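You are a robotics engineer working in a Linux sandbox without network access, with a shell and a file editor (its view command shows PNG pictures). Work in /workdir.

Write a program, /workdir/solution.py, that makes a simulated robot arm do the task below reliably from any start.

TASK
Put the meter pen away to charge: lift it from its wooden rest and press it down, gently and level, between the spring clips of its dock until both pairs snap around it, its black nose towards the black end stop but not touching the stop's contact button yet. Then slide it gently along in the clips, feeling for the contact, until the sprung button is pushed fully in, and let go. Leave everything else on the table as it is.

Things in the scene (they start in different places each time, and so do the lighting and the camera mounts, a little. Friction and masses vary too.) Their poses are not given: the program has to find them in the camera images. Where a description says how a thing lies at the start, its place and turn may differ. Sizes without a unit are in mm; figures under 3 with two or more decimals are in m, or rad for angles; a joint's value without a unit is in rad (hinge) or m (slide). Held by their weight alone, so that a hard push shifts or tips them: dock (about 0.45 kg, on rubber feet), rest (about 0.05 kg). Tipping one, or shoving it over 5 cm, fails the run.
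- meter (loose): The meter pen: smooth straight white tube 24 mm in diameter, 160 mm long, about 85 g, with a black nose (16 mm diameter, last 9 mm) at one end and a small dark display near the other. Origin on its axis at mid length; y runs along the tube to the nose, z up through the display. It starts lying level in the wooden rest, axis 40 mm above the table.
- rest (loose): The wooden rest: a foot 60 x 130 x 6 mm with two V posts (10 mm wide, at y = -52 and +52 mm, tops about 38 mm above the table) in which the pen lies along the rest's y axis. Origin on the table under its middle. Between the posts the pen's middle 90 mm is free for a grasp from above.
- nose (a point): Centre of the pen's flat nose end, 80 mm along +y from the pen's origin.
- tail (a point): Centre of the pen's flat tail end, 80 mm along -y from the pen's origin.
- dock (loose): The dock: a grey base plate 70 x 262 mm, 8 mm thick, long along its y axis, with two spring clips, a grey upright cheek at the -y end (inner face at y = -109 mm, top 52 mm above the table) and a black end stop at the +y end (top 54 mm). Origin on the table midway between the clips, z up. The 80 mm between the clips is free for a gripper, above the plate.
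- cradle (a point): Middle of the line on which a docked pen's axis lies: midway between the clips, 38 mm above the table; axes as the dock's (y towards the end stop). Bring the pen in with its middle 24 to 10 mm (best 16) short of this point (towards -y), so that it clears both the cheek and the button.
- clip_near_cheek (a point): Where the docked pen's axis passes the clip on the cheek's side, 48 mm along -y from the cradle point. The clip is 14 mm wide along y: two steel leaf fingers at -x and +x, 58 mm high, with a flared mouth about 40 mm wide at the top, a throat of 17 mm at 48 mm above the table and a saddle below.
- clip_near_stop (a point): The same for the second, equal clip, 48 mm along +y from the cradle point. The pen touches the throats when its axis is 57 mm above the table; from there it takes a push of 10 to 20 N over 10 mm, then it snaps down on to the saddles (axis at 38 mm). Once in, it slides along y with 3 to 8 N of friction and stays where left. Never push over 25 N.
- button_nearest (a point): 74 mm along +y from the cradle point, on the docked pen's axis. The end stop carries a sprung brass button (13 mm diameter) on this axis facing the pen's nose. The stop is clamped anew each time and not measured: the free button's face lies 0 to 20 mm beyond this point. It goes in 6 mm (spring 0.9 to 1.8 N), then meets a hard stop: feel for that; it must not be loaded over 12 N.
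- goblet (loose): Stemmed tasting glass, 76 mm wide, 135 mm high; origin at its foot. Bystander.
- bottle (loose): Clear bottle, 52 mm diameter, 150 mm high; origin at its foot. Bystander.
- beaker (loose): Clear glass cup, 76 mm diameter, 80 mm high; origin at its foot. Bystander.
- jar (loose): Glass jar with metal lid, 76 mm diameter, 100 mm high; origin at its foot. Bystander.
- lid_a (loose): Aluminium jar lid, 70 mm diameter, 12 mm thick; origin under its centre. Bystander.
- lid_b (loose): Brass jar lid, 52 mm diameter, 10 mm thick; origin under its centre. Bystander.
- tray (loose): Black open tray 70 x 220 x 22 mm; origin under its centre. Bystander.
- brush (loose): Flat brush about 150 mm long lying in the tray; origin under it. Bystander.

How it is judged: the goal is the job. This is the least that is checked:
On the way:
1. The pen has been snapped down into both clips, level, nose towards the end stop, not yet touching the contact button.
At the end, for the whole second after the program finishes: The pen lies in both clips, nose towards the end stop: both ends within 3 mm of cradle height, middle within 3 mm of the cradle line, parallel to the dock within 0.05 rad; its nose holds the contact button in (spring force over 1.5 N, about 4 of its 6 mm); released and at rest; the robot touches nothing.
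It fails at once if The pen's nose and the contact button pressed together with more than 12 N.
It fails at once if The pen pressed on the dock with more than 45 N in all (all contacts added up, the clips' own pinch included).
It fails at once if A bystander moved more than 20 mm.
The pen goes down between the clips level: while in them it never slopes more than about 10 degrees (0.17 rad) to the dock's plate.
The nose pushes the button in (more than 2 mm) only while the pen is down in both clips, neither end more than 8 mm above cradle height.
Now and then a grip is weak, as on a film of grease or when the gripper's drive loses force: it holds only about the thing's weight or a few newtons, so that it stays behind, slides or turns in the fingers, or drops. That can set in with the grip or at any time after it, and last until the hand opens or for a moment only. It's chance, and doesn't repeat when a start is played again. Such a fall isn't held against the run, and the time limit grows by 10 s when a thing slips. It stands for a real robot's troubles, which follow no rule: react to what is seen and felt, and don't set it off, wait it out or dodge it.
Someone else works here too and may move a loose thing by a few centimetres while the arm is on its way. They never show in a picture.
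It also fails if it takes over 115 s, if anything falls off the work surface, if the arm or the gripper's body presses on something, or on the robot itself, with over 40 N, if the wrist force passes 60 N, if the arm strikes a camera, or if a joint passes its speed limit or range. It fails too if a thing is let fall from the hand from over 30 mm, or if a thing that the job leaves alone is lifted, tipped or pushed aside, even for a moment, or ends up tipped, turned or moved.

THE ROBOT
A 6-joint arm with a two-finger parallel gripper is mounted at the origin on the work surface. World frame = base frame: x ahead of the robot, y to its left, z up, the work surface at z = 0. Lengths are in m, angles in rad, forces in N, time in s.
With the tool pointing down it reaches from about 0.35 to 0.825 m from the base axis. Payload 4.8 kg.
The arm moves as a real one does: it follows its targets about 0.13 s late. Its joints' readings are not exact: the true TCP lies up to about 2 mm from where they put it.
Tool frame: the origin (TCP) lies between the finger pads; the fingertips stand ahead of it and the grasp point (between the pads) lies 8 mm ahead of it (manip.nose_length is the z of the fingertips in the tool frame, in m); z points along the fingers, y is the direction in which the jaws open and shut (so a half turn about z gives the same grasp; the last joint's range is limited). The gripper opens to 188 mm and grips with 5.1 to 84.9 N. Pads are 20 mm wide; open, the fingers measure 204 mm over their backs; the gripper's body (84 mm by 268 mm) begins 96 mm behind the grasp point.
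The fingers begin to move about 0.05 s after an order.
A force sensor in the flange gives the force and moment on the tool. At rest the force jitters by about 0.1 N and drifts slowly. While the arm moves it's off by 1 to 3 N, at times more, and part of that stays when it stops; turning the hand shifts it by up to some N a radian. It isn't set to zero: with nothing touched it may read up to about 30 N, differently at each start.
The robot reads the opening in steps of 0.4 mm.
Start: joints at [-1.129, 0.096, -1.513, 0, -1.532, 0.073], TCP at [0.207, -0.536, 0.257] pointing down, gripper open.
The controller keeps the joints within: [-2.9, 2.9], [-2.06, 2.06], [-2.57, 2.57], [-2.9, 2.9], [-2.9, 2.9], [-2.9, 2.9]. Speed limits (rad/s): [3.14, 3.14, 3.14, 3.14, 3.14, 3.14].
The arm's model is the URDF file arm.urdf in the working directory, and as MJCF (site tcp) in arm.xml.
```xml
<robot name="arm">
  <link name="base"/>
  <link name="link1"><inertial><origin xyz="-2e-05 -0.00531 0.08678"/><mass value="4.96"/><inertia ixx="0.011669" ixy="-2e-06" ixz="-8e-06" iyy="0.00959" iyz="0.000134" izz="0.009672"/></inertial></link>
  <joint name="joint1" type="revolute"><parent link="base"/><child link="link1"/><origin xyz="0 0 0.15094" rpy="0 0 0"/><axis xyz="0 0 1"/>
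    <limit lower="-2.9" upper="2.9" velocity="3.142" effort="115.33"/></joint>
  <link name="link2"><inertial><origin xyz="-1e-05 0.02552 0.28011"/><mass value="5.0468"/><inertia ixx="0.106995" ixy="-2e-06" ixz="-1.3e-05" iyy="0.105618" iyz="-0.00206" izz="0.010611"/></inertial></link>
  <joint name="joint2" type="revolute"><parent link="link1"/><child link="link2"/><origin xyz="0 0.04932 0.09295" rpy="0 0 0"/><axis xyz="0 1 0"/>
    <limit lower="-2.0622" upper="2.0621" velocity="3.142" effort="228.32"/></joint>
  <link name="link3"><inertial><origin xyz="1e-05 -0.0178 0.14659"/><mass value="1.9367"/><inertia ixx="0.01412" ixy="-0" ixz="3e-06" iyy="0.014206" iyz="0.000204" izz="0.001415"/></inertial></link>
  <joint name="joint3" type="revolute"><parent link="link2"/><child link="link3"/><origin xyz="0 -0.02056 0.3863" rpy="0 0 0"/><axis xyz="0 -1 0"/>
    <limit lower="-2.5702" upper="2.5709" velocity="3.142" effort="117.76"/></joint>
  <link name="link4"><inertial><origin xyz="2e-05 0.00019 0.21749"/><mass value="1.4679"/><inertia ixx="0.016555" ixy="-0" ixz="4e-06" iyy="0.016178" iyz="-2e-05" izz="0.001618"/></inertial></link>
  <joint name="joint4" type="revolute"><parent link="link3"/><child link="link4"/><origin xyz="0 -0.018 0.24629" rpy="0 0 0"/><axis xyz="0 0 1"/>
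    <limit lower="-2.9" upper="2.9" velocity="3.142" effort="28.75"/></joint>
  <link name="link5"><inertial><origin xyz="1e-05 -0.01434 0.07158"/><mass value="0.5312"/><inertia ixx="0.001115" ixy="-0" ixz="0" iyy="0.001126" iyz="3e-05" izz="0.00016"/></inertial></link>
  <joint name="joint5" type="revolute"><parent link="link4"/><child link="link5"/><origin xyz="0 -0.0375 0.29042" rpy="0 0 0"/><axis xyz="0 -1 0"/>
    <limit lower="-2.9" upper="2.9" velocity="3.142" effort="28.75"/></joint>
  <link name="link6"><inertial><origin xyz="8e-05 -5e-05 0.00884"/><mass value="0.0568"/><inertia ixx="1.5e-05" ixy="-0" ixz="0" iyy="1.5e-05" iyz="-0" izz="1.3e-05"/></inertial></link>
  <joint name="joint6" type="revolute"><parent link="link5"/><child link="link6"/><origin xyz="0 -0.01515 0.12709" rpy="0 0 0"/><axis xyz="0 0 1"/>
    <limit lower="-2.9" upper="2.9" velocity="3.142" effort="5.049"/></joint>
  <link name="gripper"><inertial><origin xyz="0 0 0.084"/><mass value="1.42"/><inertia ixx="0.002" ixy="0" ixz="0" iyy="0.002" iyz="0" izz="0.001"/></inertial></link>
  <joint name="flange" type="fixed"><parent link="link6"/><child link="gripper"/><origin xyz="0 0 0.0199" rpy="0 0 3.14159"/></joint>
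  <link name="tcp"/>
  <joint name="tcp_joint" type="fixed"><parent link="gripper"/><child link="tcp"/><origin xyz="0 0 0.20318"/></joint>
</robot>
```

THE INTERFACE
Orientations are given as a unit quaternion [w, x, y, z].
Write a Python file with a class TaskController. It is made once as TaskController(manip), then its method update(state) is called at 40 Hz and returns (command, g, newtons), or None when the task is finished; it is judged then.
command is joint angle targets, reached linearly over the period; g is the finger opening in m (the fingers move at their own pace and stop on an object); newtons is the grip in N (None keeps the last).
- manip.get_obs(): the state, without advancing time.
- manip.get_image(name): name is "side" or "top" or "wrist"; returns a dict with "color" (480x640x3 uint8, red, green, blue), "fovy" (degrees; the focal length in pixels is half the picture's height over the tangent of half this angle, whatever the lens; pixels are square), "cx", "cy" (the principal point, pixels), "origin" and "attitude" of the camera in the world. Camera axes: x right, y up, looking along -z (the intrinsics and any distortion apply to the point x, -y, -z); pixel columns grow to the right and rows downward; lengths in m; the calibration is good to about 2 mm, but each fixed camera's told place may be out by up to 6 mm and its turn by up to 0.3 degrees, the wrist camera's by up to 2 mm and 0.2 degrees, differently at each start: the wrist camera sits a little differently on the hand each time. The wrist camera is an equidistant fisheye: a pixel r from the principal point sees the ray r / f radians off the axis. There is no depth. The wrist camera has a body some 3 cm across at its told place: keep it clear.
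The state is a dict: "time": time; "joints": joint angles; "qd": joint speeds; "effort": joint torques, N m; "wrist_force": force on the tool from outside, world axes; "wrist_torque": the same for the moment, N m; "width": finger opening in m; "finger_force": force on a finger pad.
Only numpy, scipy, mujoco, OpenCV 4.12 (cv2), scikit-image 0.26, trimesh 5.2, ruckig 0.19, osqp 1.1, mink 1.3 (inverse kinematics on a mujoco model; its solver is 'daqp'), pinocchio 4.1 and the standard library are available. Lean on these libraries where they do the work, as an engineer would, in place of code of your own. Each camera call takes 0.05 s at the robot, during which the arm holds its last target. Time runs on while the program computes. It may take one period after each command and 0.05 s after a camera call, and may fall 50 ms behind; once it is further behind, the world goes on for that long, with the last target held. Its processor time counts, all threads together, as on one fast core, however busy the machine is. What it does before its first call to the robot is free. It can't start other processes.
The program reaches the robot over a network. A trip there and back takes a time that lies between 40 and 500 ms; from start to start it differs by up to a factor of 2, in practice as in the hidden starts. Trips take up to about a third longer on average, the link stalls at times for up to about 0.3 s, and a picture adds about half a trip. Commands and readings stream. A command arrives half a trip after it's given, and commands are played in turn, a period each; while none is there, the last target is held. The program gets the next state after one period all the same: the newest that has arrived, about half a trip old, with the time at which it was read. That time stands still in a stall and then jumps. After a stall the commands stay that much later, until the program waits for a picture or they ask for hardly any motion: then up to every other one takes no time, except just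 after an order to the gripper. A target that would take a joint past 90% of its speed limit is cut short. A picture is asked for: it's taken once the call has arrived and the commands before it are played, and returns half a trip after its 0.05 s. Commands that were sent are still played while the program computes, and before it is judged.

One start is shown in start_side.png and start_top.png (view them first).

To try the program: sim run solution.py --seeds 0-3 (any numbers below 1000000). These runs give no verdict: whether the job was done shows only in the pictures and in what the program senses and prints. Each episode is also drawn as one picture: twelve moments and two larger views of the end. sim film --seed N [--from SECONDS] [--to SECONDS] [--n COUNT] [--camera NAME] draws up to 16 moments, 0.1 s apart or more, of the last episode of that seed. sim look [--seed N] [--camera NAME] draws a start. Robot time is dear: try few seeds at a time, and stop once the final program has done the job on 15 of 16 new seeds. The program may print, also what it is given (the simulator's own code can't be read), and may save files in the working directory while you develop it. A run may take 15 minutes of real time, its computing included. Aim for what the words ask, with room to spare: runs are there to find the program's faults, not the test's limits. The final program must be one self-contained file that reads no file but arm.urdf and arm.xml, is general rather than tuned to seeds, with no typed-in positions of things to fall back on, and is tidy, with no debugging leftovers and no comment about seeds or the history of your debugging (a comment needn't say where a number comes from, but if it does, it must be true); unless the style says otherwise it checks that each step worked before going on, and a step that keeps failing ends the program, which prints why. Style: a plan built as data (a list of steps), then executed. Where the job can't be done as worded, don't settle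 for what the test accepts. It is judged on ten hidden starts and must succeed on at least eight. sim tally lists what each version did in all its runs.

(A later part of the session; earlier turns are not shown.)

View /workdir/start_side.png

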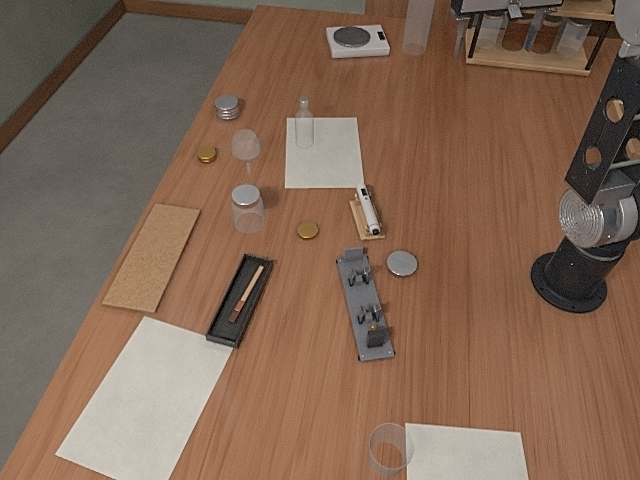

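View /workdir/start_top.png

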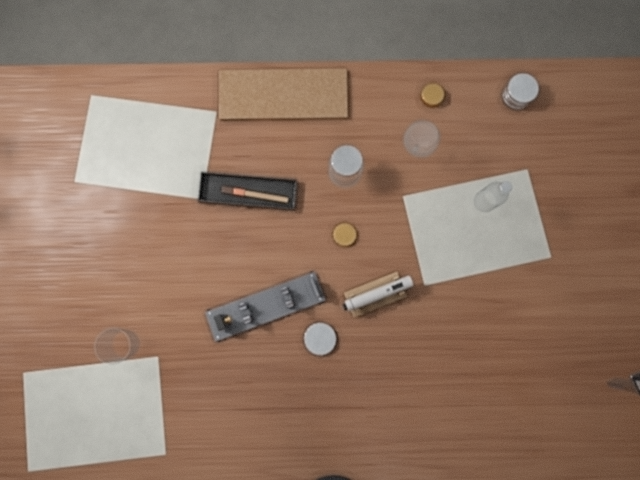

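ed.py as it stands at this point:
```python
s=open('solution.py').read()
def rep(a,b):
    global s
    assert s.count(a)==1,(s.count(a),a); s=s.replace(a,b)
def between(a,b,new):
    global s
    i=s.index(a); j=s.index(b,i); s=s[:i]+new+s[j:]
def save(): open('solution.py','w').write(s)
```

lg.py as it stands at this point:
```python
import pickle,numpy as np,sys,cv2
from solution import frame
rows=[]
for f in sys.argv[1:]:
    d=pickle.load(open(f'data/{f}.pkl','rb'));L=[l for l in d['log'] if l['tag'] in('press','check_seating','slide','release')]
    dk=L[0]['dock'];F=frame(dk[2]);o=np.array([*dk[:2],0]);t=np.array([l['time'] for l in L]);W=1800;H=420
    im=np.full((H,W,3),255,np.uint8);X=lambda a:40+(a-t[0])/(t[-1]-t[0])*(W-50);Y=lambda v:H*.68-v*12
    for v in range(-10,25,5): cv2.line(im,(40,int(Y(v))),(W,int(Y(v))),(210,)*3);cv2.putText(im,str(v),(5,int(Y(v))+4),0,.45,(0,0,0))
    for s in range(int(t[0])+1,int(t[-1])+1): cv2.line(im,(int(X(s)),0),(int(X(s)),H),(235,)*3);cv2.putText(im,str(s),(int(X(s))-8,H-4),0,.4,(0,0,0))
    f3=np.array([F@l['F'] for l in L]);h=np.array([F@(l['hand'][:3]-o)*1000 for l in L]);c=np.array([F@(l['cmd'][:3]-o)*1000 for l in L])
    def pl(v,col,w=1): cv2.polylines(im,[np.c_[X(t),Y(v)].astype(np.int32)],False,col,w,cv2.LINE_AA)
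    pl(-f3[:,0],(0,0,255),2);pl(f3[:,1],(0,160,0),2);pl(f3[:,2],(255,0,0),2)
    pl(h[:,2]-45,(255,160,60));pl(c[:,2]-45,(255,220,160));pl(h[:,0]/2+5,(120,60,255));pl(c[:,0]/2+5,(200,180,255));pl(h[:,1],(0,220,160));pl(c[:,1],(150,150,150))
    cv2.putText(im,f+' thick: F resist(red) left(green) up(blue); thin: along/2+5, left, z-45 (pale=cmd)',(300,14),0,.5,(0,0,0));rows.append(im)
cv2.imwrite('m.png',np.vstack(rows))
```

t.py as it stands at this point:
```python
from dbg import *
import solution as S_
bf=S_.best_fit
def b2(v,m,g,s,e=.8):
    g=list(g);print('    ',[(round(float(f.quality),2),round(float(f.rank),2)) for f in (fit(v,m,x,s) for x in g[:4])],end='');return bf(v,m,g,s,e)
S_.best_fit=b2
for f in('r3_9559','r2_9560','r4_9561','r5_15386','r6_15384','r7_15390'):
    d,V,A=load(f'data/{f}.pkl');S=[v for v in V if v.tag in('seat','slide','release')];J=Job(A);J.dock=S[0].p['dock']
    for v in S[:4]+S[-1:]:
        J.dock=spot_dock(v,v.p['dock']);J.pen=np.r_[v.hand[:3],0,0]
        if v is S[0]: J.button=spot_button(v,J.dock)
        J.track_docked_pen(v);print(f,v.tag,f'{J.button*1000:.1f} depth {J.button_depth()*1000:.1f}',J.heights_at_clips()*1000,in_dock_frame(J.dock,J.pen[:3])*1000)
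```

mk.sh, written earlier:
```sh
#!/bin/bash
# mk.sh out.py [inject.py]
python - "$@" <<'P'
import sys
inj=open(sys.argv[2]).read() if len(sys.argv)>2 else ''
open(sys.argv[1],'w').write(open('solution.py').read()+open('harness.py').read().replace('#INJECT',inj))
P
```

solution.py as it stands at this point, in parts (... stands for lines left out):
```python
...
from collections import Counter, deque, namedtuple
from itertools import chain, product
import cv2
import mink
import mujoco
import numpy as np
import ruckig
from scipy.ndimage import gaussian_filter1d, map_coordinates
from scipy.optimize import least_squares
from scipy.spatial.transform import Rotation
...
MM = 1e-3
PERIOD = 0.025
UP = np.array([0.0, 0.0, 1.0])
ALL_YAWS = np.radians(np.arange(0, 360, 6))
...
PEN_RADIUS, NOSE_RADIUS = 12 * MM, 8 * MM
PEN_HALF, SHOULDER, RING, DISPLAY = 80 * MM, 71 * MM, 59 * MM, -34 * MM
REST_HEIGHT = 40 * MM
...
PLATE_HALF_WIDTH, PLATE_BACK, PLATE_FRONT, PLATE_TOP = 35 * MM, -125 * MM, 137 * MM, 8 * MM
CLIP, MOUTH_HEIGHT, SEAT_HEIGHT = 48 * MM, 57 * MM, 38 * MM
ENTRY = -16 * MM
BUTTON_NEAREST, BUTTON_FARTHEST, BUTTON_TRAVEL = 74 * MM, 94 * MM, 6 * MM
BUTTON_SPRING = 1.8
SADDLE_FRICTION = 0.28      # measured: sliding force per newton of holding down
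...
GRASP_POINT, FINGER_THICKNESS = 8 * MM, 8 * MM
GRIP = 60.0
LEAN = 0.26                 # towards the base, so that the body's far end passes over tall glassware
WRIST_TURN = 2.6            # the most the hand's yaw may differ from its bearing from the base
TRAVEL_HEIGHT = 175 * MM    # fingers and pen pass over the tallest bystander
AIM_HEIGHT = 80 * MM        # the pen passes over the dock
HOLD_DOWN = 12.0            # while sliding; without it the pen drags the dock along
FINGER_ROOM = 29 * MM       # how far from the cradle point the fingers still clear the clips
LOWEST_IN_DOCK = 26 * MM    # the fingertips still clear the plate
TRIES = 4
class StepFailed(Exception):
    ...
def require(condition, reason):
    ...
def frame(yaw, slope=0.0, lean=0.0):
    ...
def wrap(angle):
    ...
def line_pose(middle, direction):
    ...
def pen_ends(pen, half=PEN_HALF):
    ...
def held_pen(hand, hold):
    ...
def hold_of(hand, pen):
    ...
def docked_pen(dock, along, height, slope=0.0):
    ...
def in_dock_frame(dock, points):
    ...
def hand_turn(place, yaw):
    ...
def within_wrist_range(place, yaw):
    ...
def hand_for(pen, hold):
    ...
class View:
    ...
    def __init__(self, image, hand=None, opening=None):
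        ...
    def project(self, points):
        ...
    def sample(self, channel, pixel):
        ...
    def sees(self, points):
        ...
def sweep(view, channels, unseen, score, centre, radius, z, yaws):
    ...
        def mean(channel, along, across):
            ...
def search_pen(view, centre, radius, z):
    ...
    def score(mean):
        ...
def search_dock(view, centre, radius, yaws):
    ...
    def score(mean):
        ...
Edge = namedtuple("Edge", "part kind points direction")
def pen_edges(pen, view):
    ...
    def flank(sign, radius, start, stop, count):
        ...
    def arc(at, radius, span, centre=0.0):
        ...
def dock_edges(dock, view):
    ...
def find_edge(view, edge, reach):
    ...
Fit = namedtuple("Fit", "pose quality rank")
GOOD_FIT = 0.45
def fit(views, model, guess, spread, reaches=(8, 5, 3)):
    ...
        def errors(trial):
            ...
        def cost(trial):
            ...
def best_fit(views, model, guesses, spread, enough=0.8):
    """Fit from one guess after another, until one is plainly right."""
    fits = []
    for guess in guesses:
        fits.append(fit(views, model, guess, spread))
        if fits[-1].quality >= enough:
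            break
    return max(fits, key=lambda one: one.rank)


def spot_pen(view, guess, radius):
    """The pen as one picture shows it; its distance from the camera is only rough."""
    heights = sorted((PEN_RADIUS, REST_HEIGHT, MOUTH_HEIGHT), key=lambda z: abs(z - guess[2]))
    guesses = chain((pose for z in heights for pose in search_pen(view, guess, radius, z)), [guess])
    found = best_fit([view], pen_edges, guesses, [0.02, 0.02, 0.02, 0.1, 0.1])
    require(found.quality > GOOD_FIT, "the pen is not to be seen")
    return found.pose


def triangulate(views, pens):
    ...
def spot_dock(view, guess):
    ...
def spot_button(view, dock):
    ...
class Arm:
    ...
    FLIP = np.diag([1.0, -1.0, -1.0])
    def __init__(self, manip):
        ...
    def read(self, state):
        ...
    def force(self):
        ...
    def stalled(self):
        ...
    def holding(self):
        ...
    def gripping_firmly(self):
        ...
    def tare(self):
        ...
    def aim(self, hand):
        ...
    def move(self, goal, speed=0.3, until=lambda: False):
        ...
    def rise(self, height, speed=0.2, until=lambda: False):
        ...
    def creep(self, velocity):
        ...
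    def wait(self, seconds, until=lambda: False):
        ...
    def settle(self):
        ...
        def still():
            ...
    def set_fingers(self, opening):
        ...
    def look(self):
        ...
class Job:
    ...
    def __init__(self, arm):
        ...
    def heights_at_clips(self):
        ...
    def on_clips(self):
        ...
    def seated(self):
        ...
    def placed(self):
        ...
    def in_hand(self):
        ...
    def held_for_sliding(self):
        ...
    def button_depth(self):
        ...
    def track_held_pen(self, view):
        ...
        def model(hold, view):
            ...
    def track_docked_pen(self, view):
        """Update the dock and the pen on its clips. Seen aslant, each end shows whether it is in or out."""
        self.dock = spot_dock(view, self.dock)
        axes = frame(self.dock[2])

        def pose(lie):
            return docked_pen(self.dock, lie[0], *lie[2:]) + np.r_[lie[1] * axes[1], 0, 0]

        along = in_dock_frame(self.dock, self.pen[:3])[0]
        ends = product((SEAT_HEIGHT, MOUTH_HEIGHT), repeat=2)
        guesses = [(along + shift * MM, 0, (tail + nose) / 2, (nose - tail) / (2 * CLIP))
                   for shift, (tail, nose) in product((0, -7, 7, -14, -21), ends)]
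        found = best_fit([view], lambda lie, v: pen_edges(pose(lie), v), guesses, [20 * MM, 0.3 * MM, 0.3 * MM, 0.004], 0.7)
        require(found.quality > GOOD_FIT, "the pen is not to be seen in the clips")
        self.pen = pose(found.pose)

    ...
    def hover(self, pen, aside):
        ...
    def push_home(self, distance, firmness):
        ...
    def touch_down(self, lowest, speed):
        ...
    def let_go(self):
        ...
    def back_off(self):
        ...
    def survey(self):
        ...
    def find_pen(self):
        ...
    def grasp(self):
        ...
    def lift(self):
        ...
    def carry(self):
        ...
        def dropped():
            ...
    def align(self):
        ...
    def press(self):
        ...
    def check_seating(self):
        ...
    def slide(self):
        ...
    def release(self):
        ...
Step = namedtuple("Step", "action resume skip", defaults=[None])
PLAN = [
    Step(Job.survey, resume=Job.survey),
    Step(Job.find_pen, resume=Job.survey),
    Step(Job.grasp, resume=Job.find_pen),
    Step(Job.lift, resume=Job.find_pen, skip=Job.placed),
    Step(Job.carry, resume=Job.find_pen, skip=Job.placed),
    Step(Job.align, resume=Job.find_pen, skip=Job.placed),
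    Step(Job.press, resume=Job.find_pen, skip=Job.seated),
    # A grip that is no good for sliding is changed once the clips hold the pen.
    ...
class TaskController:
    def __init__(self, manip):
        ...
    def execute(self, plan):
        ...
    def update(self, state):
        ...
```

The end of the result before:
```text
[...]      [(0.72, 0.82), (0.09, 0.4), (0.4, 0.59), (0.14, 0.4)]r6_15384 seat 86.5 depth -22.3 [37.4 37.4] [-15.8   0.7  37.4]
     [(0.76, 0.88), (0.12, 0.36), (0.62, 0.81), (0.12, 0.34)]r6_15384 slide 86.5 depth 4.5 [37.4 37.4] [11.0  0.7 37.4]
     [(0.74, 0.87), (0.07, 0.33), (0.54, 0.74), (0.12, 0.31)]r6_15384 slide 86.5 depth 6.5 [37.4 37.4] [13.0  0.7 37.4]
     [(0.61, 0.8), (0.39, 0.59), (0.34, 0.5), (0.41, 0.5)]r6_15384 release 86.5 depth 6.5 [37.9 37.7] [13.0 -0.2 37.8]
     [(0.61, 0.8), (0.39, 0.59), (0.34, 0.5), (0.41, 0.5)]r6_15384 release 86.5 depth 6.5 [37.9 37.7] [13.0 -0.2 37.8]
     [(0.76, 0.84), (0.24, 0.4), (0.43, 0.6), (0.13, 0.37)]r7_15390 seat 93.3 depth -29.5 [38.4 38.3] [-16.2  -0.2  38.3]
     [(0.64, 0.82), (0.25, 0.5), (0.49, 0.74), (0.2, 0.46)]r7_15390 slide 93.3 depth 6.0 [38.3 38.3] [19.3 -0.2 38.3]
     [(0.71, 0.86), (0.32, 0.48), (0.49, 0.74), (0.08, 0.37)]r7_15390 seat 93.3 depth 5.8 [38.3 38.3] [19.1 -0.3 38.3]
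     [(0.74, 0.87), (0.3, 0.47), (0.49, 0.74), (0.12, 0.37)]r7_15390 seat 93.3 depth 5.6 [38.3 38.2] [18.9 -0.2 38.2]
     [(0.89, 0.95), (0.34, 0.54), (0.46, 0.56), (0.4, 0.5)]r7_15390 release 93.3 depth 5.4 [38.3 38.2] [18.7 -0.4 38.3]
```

```bash
cd /workdir; python - <<'E'
from ed import *
between('    """Fit from one guess after another',"def spot_pen",'''    """Fit from one guess after another until one is plainly right; a later one must be clearly better."""
    best = None
    for guess in guesses:
        found = fit(views, model, guess, spread)
        if best is None or found.rank > best.rank + 0.05:
            best = found
        if best.quality >= enough:
            break
    return best


''')
rep("0.3 * MM, 0.004], 0.7)","0.3 * MM, 0.004], 0.65)")
save()
E
./mk.sh test.py; sim run test.py --seeds 6,7,8 2>&1 | tee out.txt; python lg.py $(grep -o 'saved r.*' out.txt | cut -d' ' -f2)
```

View /workdir/m.png

```text
seed 6: ran (48.76 s, 1.72 s of it while the program computed)
  peaks (forces smoothed over 0.04 s; joint_speed as a share of its limit): {'wrist_N': 12.75, 'joint_speed': 0.35}
  printed:
      survey 0.0-0.0 pen [ 492.0 -339.1   40.8 1678.6   -4.0] hold None 
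      find_pen 0.0-7.0 pen [ 494.7 -336.6   40.0 1673.1    0.0] hold None 
      grasp 7.0-12.4 pen [ 494.6 -337.5   40.0 1665.3   -0.1] hold [  0.1  -1.9  -1.0 -10.1   0.0] 
      lift 12.4-14.7 pen [ 495.9 -338.0   60.3 1657.9    2.1] hold [-0.4 -1.6 -1.1 -7.0  0.1] 
      carry 14.7-18.4 pen [ 598.3  261.3   12.0 1467.5    0.0] hold [-0.4 -1.6 -1.1 -7.0  0.1] 
      align 18.4-21.1 pen [ 606.1  261.3   57.0 1477.4    0.0] hold [-0.5 -1.5 -1.1 -4.6  0.0] dock [ 607.6  277.2 1477.4]
      press 21.1-28.6 pen [ 606.1  261.3   57.0 1477.4    0.0] hold [-0.5 -1.5 -1.1 -4.6  0.0] 
      check_seating 28.6-29.2 pen [ 607.6  260.2   38.3 1483.9    0.6] hold [-0.5 -1.5 -1.1 -4.6  0.0] dock [ 608.9  277.1 1483.9] button 93.5 depth -30.5 fr 4.0 F [-1.1  0.6 -1.8]
      slide 29.2-44.5 pen [ 610.4  297.8   38.3 1482.5   -1.9] hold [-0.5 -1.5 -1.1 -4.6  0.0] dock [ 608.7  278.3 1482.5] button 93.5 depth 6.1 fr 1.3 F [-7.8  0.4 12.6]
      release 44.5-47.3 pen [ 610.3  298.5   38.2 1479.7   -1.0] hold [-0.5 -1.5 -1.1 -4.6  0.0] dock [ 608.3  279.1 1479.7] button 93.5 depth 6.0 fr 1.3 F [ 0.0 -0.3  0.3]
    47.3 s: the pen is docked, the button 6.0 mm in
    saved r8_19796
seed 7: ran (51.86 s, 3.06 s of it while the program computed)
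  peaks (forces smoothed over 0.04 s; joint_speed as a share of its limit): {'wrist_N': 19.36, 'joint_speed': 0.35}
  printed:
      survey 0.0-0.0 pen [ 538.5 -280.5   40.4 2116.6   -1.4] hold None 
      find_pen 0.0-8.6 pen [ 539.7 -279.5   40.0 2114.7    0.0] hold None 
      grasp 8.6-14.6 pen [ 538.7 -280.8   40.0 2087.4   -0.1] hold [-0.0 -0.2 -1.0 -0.7  0.0] 
      lift 14.6-17.6 pen [ 538.6 -280.8   59.9 2086.9    0.0] hold [ 0.1 -0.1 -1.0 -0.1 -0.1] 
      carry 17.6-21.3 pen [ 500.1  227.7   12.0 1363.6    0.0] hold [ 0.1 -0.1 -1.0 -0.1 -0.1] 
      align 21.3-24.1 pen [ 505.7  226.7   57.0 1377.6    0.0] hold [-0.1 -0.5 -1.0  6.2 -0.6] dock [ 508.8  242.4 1377.6]
      press 24.1-32.5 pen [ 505.7  226.7   57.0 1377.6    0.0] hold [-0.1 -0.5 -1.0  6.2 -0.6] 
      check_seating 32.5-33.1 pen [ 506.4  226.5   38.0 1386.4   -1.9] hold [-0.1 -0.5 -1.0  6.2 -0.6] dock [ 509.8  242.2 1386.4] button 79.9 depth -15.9 fr 4.0 F [-0.6  2.2  3.5]
      slide 33.1-46.9 pen [ 510.4  248.4   38.0 1386.9   -1.7] hold [-0.1 -0.5 -1.0  6.2 -0.6] dock [ 509.7  242.3 1386.9] button 79.9 depth 6.2 fr 2.9 F [-10.0   0.8  13.2]
      release 46.9-50.3 pen [ 510.0  248.5   38.1 1379.1   -2.7] hold [-0.1 -0.5 -1.0  6.2 -0.6] dock [ 508.7  242.5 1379.1] button 79.9 depth 6.2 fr 2.9 F [ 0.7 -0.5  1.1]
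    50.3 s: the pen is docked, the button 6.2 mm in
    saved r10_19798
seed 8: ran (51.96 s, 2.71 s of it while the program computed)
  peaks (forces smoothed over 0.04 s; joint_speed as a share of its limit): {'wrist_N': 15.25, 'joint_speed': 0.33}; upsets: ['dock was moved 16 mm at 18.1 s']
  printed:
      survey 0.0-0.0 pen [ 472.2 -295.1   40.8 1116.8   -3.7] hold None 
      find_pen 0.0-7.2 pen [ 473.9 -293.7   40.0 1113.8    0.0] hold None 
      grasp 7.2-13.2 pen [ 472.3 -294.0   40.0 1099.5   -0.0] hold [-0.2 -1.0 -1.0 10.3  0.0] 
      lift 13.2-15.6 pen [ 473.1 -294.3   60.1 1109.3   -2.5] hold [-0.0 -0.9 -1.1  9.4  0.3] 
      carry 15.6-19.2 pen [ 522.2  225.7   12.0 1781.0    0.0] hold [-0.0 -0.9 -1.1  9.4  0.3] 
      align 19.2-23.2 pen [ 533.1  241.5   57.0 1768.2    0.0] hold [-0.3 -1.1 -1.1  6.5  0.4] dock [ 529.9  257.2 1768.2]
      press 23.2-31.7 pen [ 533.1  241.5   57.0 1768.2    0.0] hold [-0.3 -1.1 -1.1  6.5  0.4] 
      check_seating 31.7-32.3 pen [ 533.4  240.7   38.0 1769.5   -2.2] hold [-0.3 -1.1 -1.1  6.5  0.4] dock [ 530.6  256.8 1769.5] button 91.0 depth -27.4 fr 4.0 F [-2.0  2.5  2.5]
      slide 32.3-47.2 pen [ 526.6  273.6   37.9 1772.7   -2.0] hold [-0.3 -1.1 -1.1  6.5  0.4] dock [ 530.7  257.0 1772.7] button 91.0 depth 6.1 fr 3.0 F [-10.0  -0.2  12.8]
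      release 47.2-50.4 pen [ 526.1  273.7   38.0 1764.0   -3.9] hold [-0.3 -1.1 -1.1  6.5  0.4] dock [ 529.5  256.9 1764.0] button 91.0 depth 6.2 fr 3.0 F [-0.0 -0.6  2.3]
    50.4 s: the pen is docked, the button 6.2 mm in
    saved r9_19800
seed 6 drawn, picture: /workdir/pics/film_14_6.png
seed 7 drawn, picture: /workdir/pics/film_14_7.png
seed 8 drawn, picture: /workdir/pics/film_14_8.png
3 run
```

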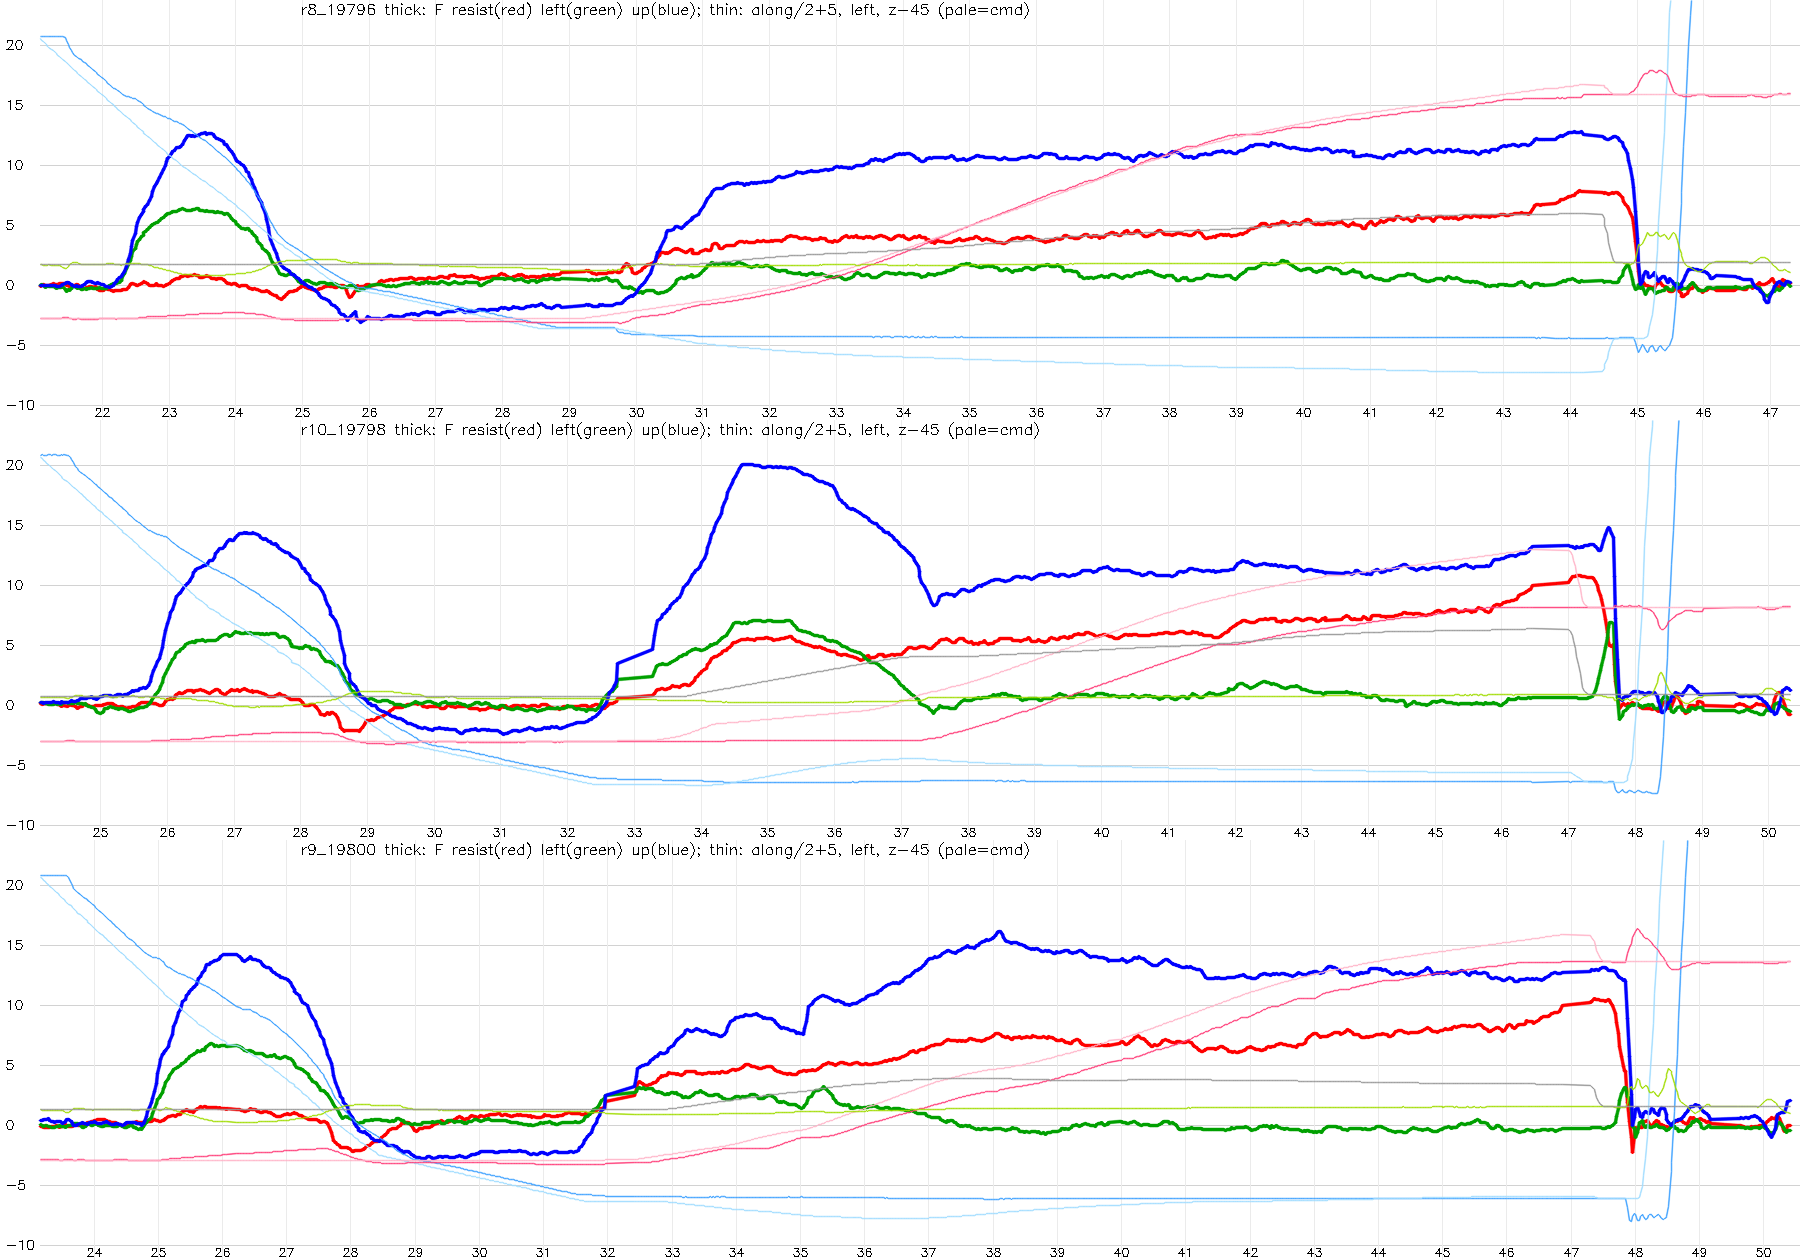

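```bash
cd /workdir; cat > t.py <<'E'
import pickle,glob,numpy as np
for f in sorted(glob.glob('data/r*.pkl')):
    L=pickle.load(open(f,'rb'))['log'];P=[l for l in L if l['tag']=='press']
    if not P: continue
    F=np.array([l['F'][2] for l in P]);z=np.array([l['hand'][2] for l in P])*1000;k=F.argmax()
    S=[l for l in L if l['tag'] in('seat','slide') and l['F'][2]>5]
    zs=S[0]['hand'][2]*1000
    print(f,round(F[k],1),'seat',round(zs,1),[round(float(x-zs),1) for x in (z[np.argmax(F>3)],z[k],*(z[k+np.argmax(F[k:]<r*F[k])] for r in(.7,.5,.3)))],'min',round(F[k:].min(),1))
E
python t.py
```

```text
data/r0_6367.pkl 14.5 seat 38.9 [19.8, 16.1, 12.0, 9.8, 8.6] min -2.2
data/r10_19798.pkl 14.4 seat 38.8 [20.5, 15.7, 11.4, 9.7, 8.3] min -2.4
data/r1_6366.pkl 14.5 seat 38.7 [19.6, 16.3, 12.1, 9.8, 8.1] min -2.4
data/r2_9560.pkl 12.7 seat 38.4 [20.1, 16.8, 12.3, 11.0, 9.3] min -2.9
data/r3_9559.pkl 14.5 seat 38.6 [20.4, 16.6, 11.8, 10.1, 8.2] min -2.0
data/r4_9561.pkl 13.5 seat 38.6 [20.2, 8.3, 3.7, 2.1, 8.3] min 4.1
data/r5_15386.pkl 12.5 seat 38.7 [20.1, 16.4, 12.0, 10.7, 9.2] min -1.5
data/r6_15384.pkl 14.5 seat 40.7 [20.0, 16.3, 11.7, 10.3, 8.1] min -1.3
data/r7_15390.pkl 12.2 seat 38.7 [19.5, 16.4, 11.9, 10.0, 8.7] min -2.3
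data/r8_19796.pkl 12.7 seat 40.8 [19.8, 16.2, 12.5, 10.4, 9.2] min -3.0
data/r9_19800.pkl 14.3 seat 39.1 [19.9, 16.4, 11.8, 10.1, 8.5] min -2.7
```

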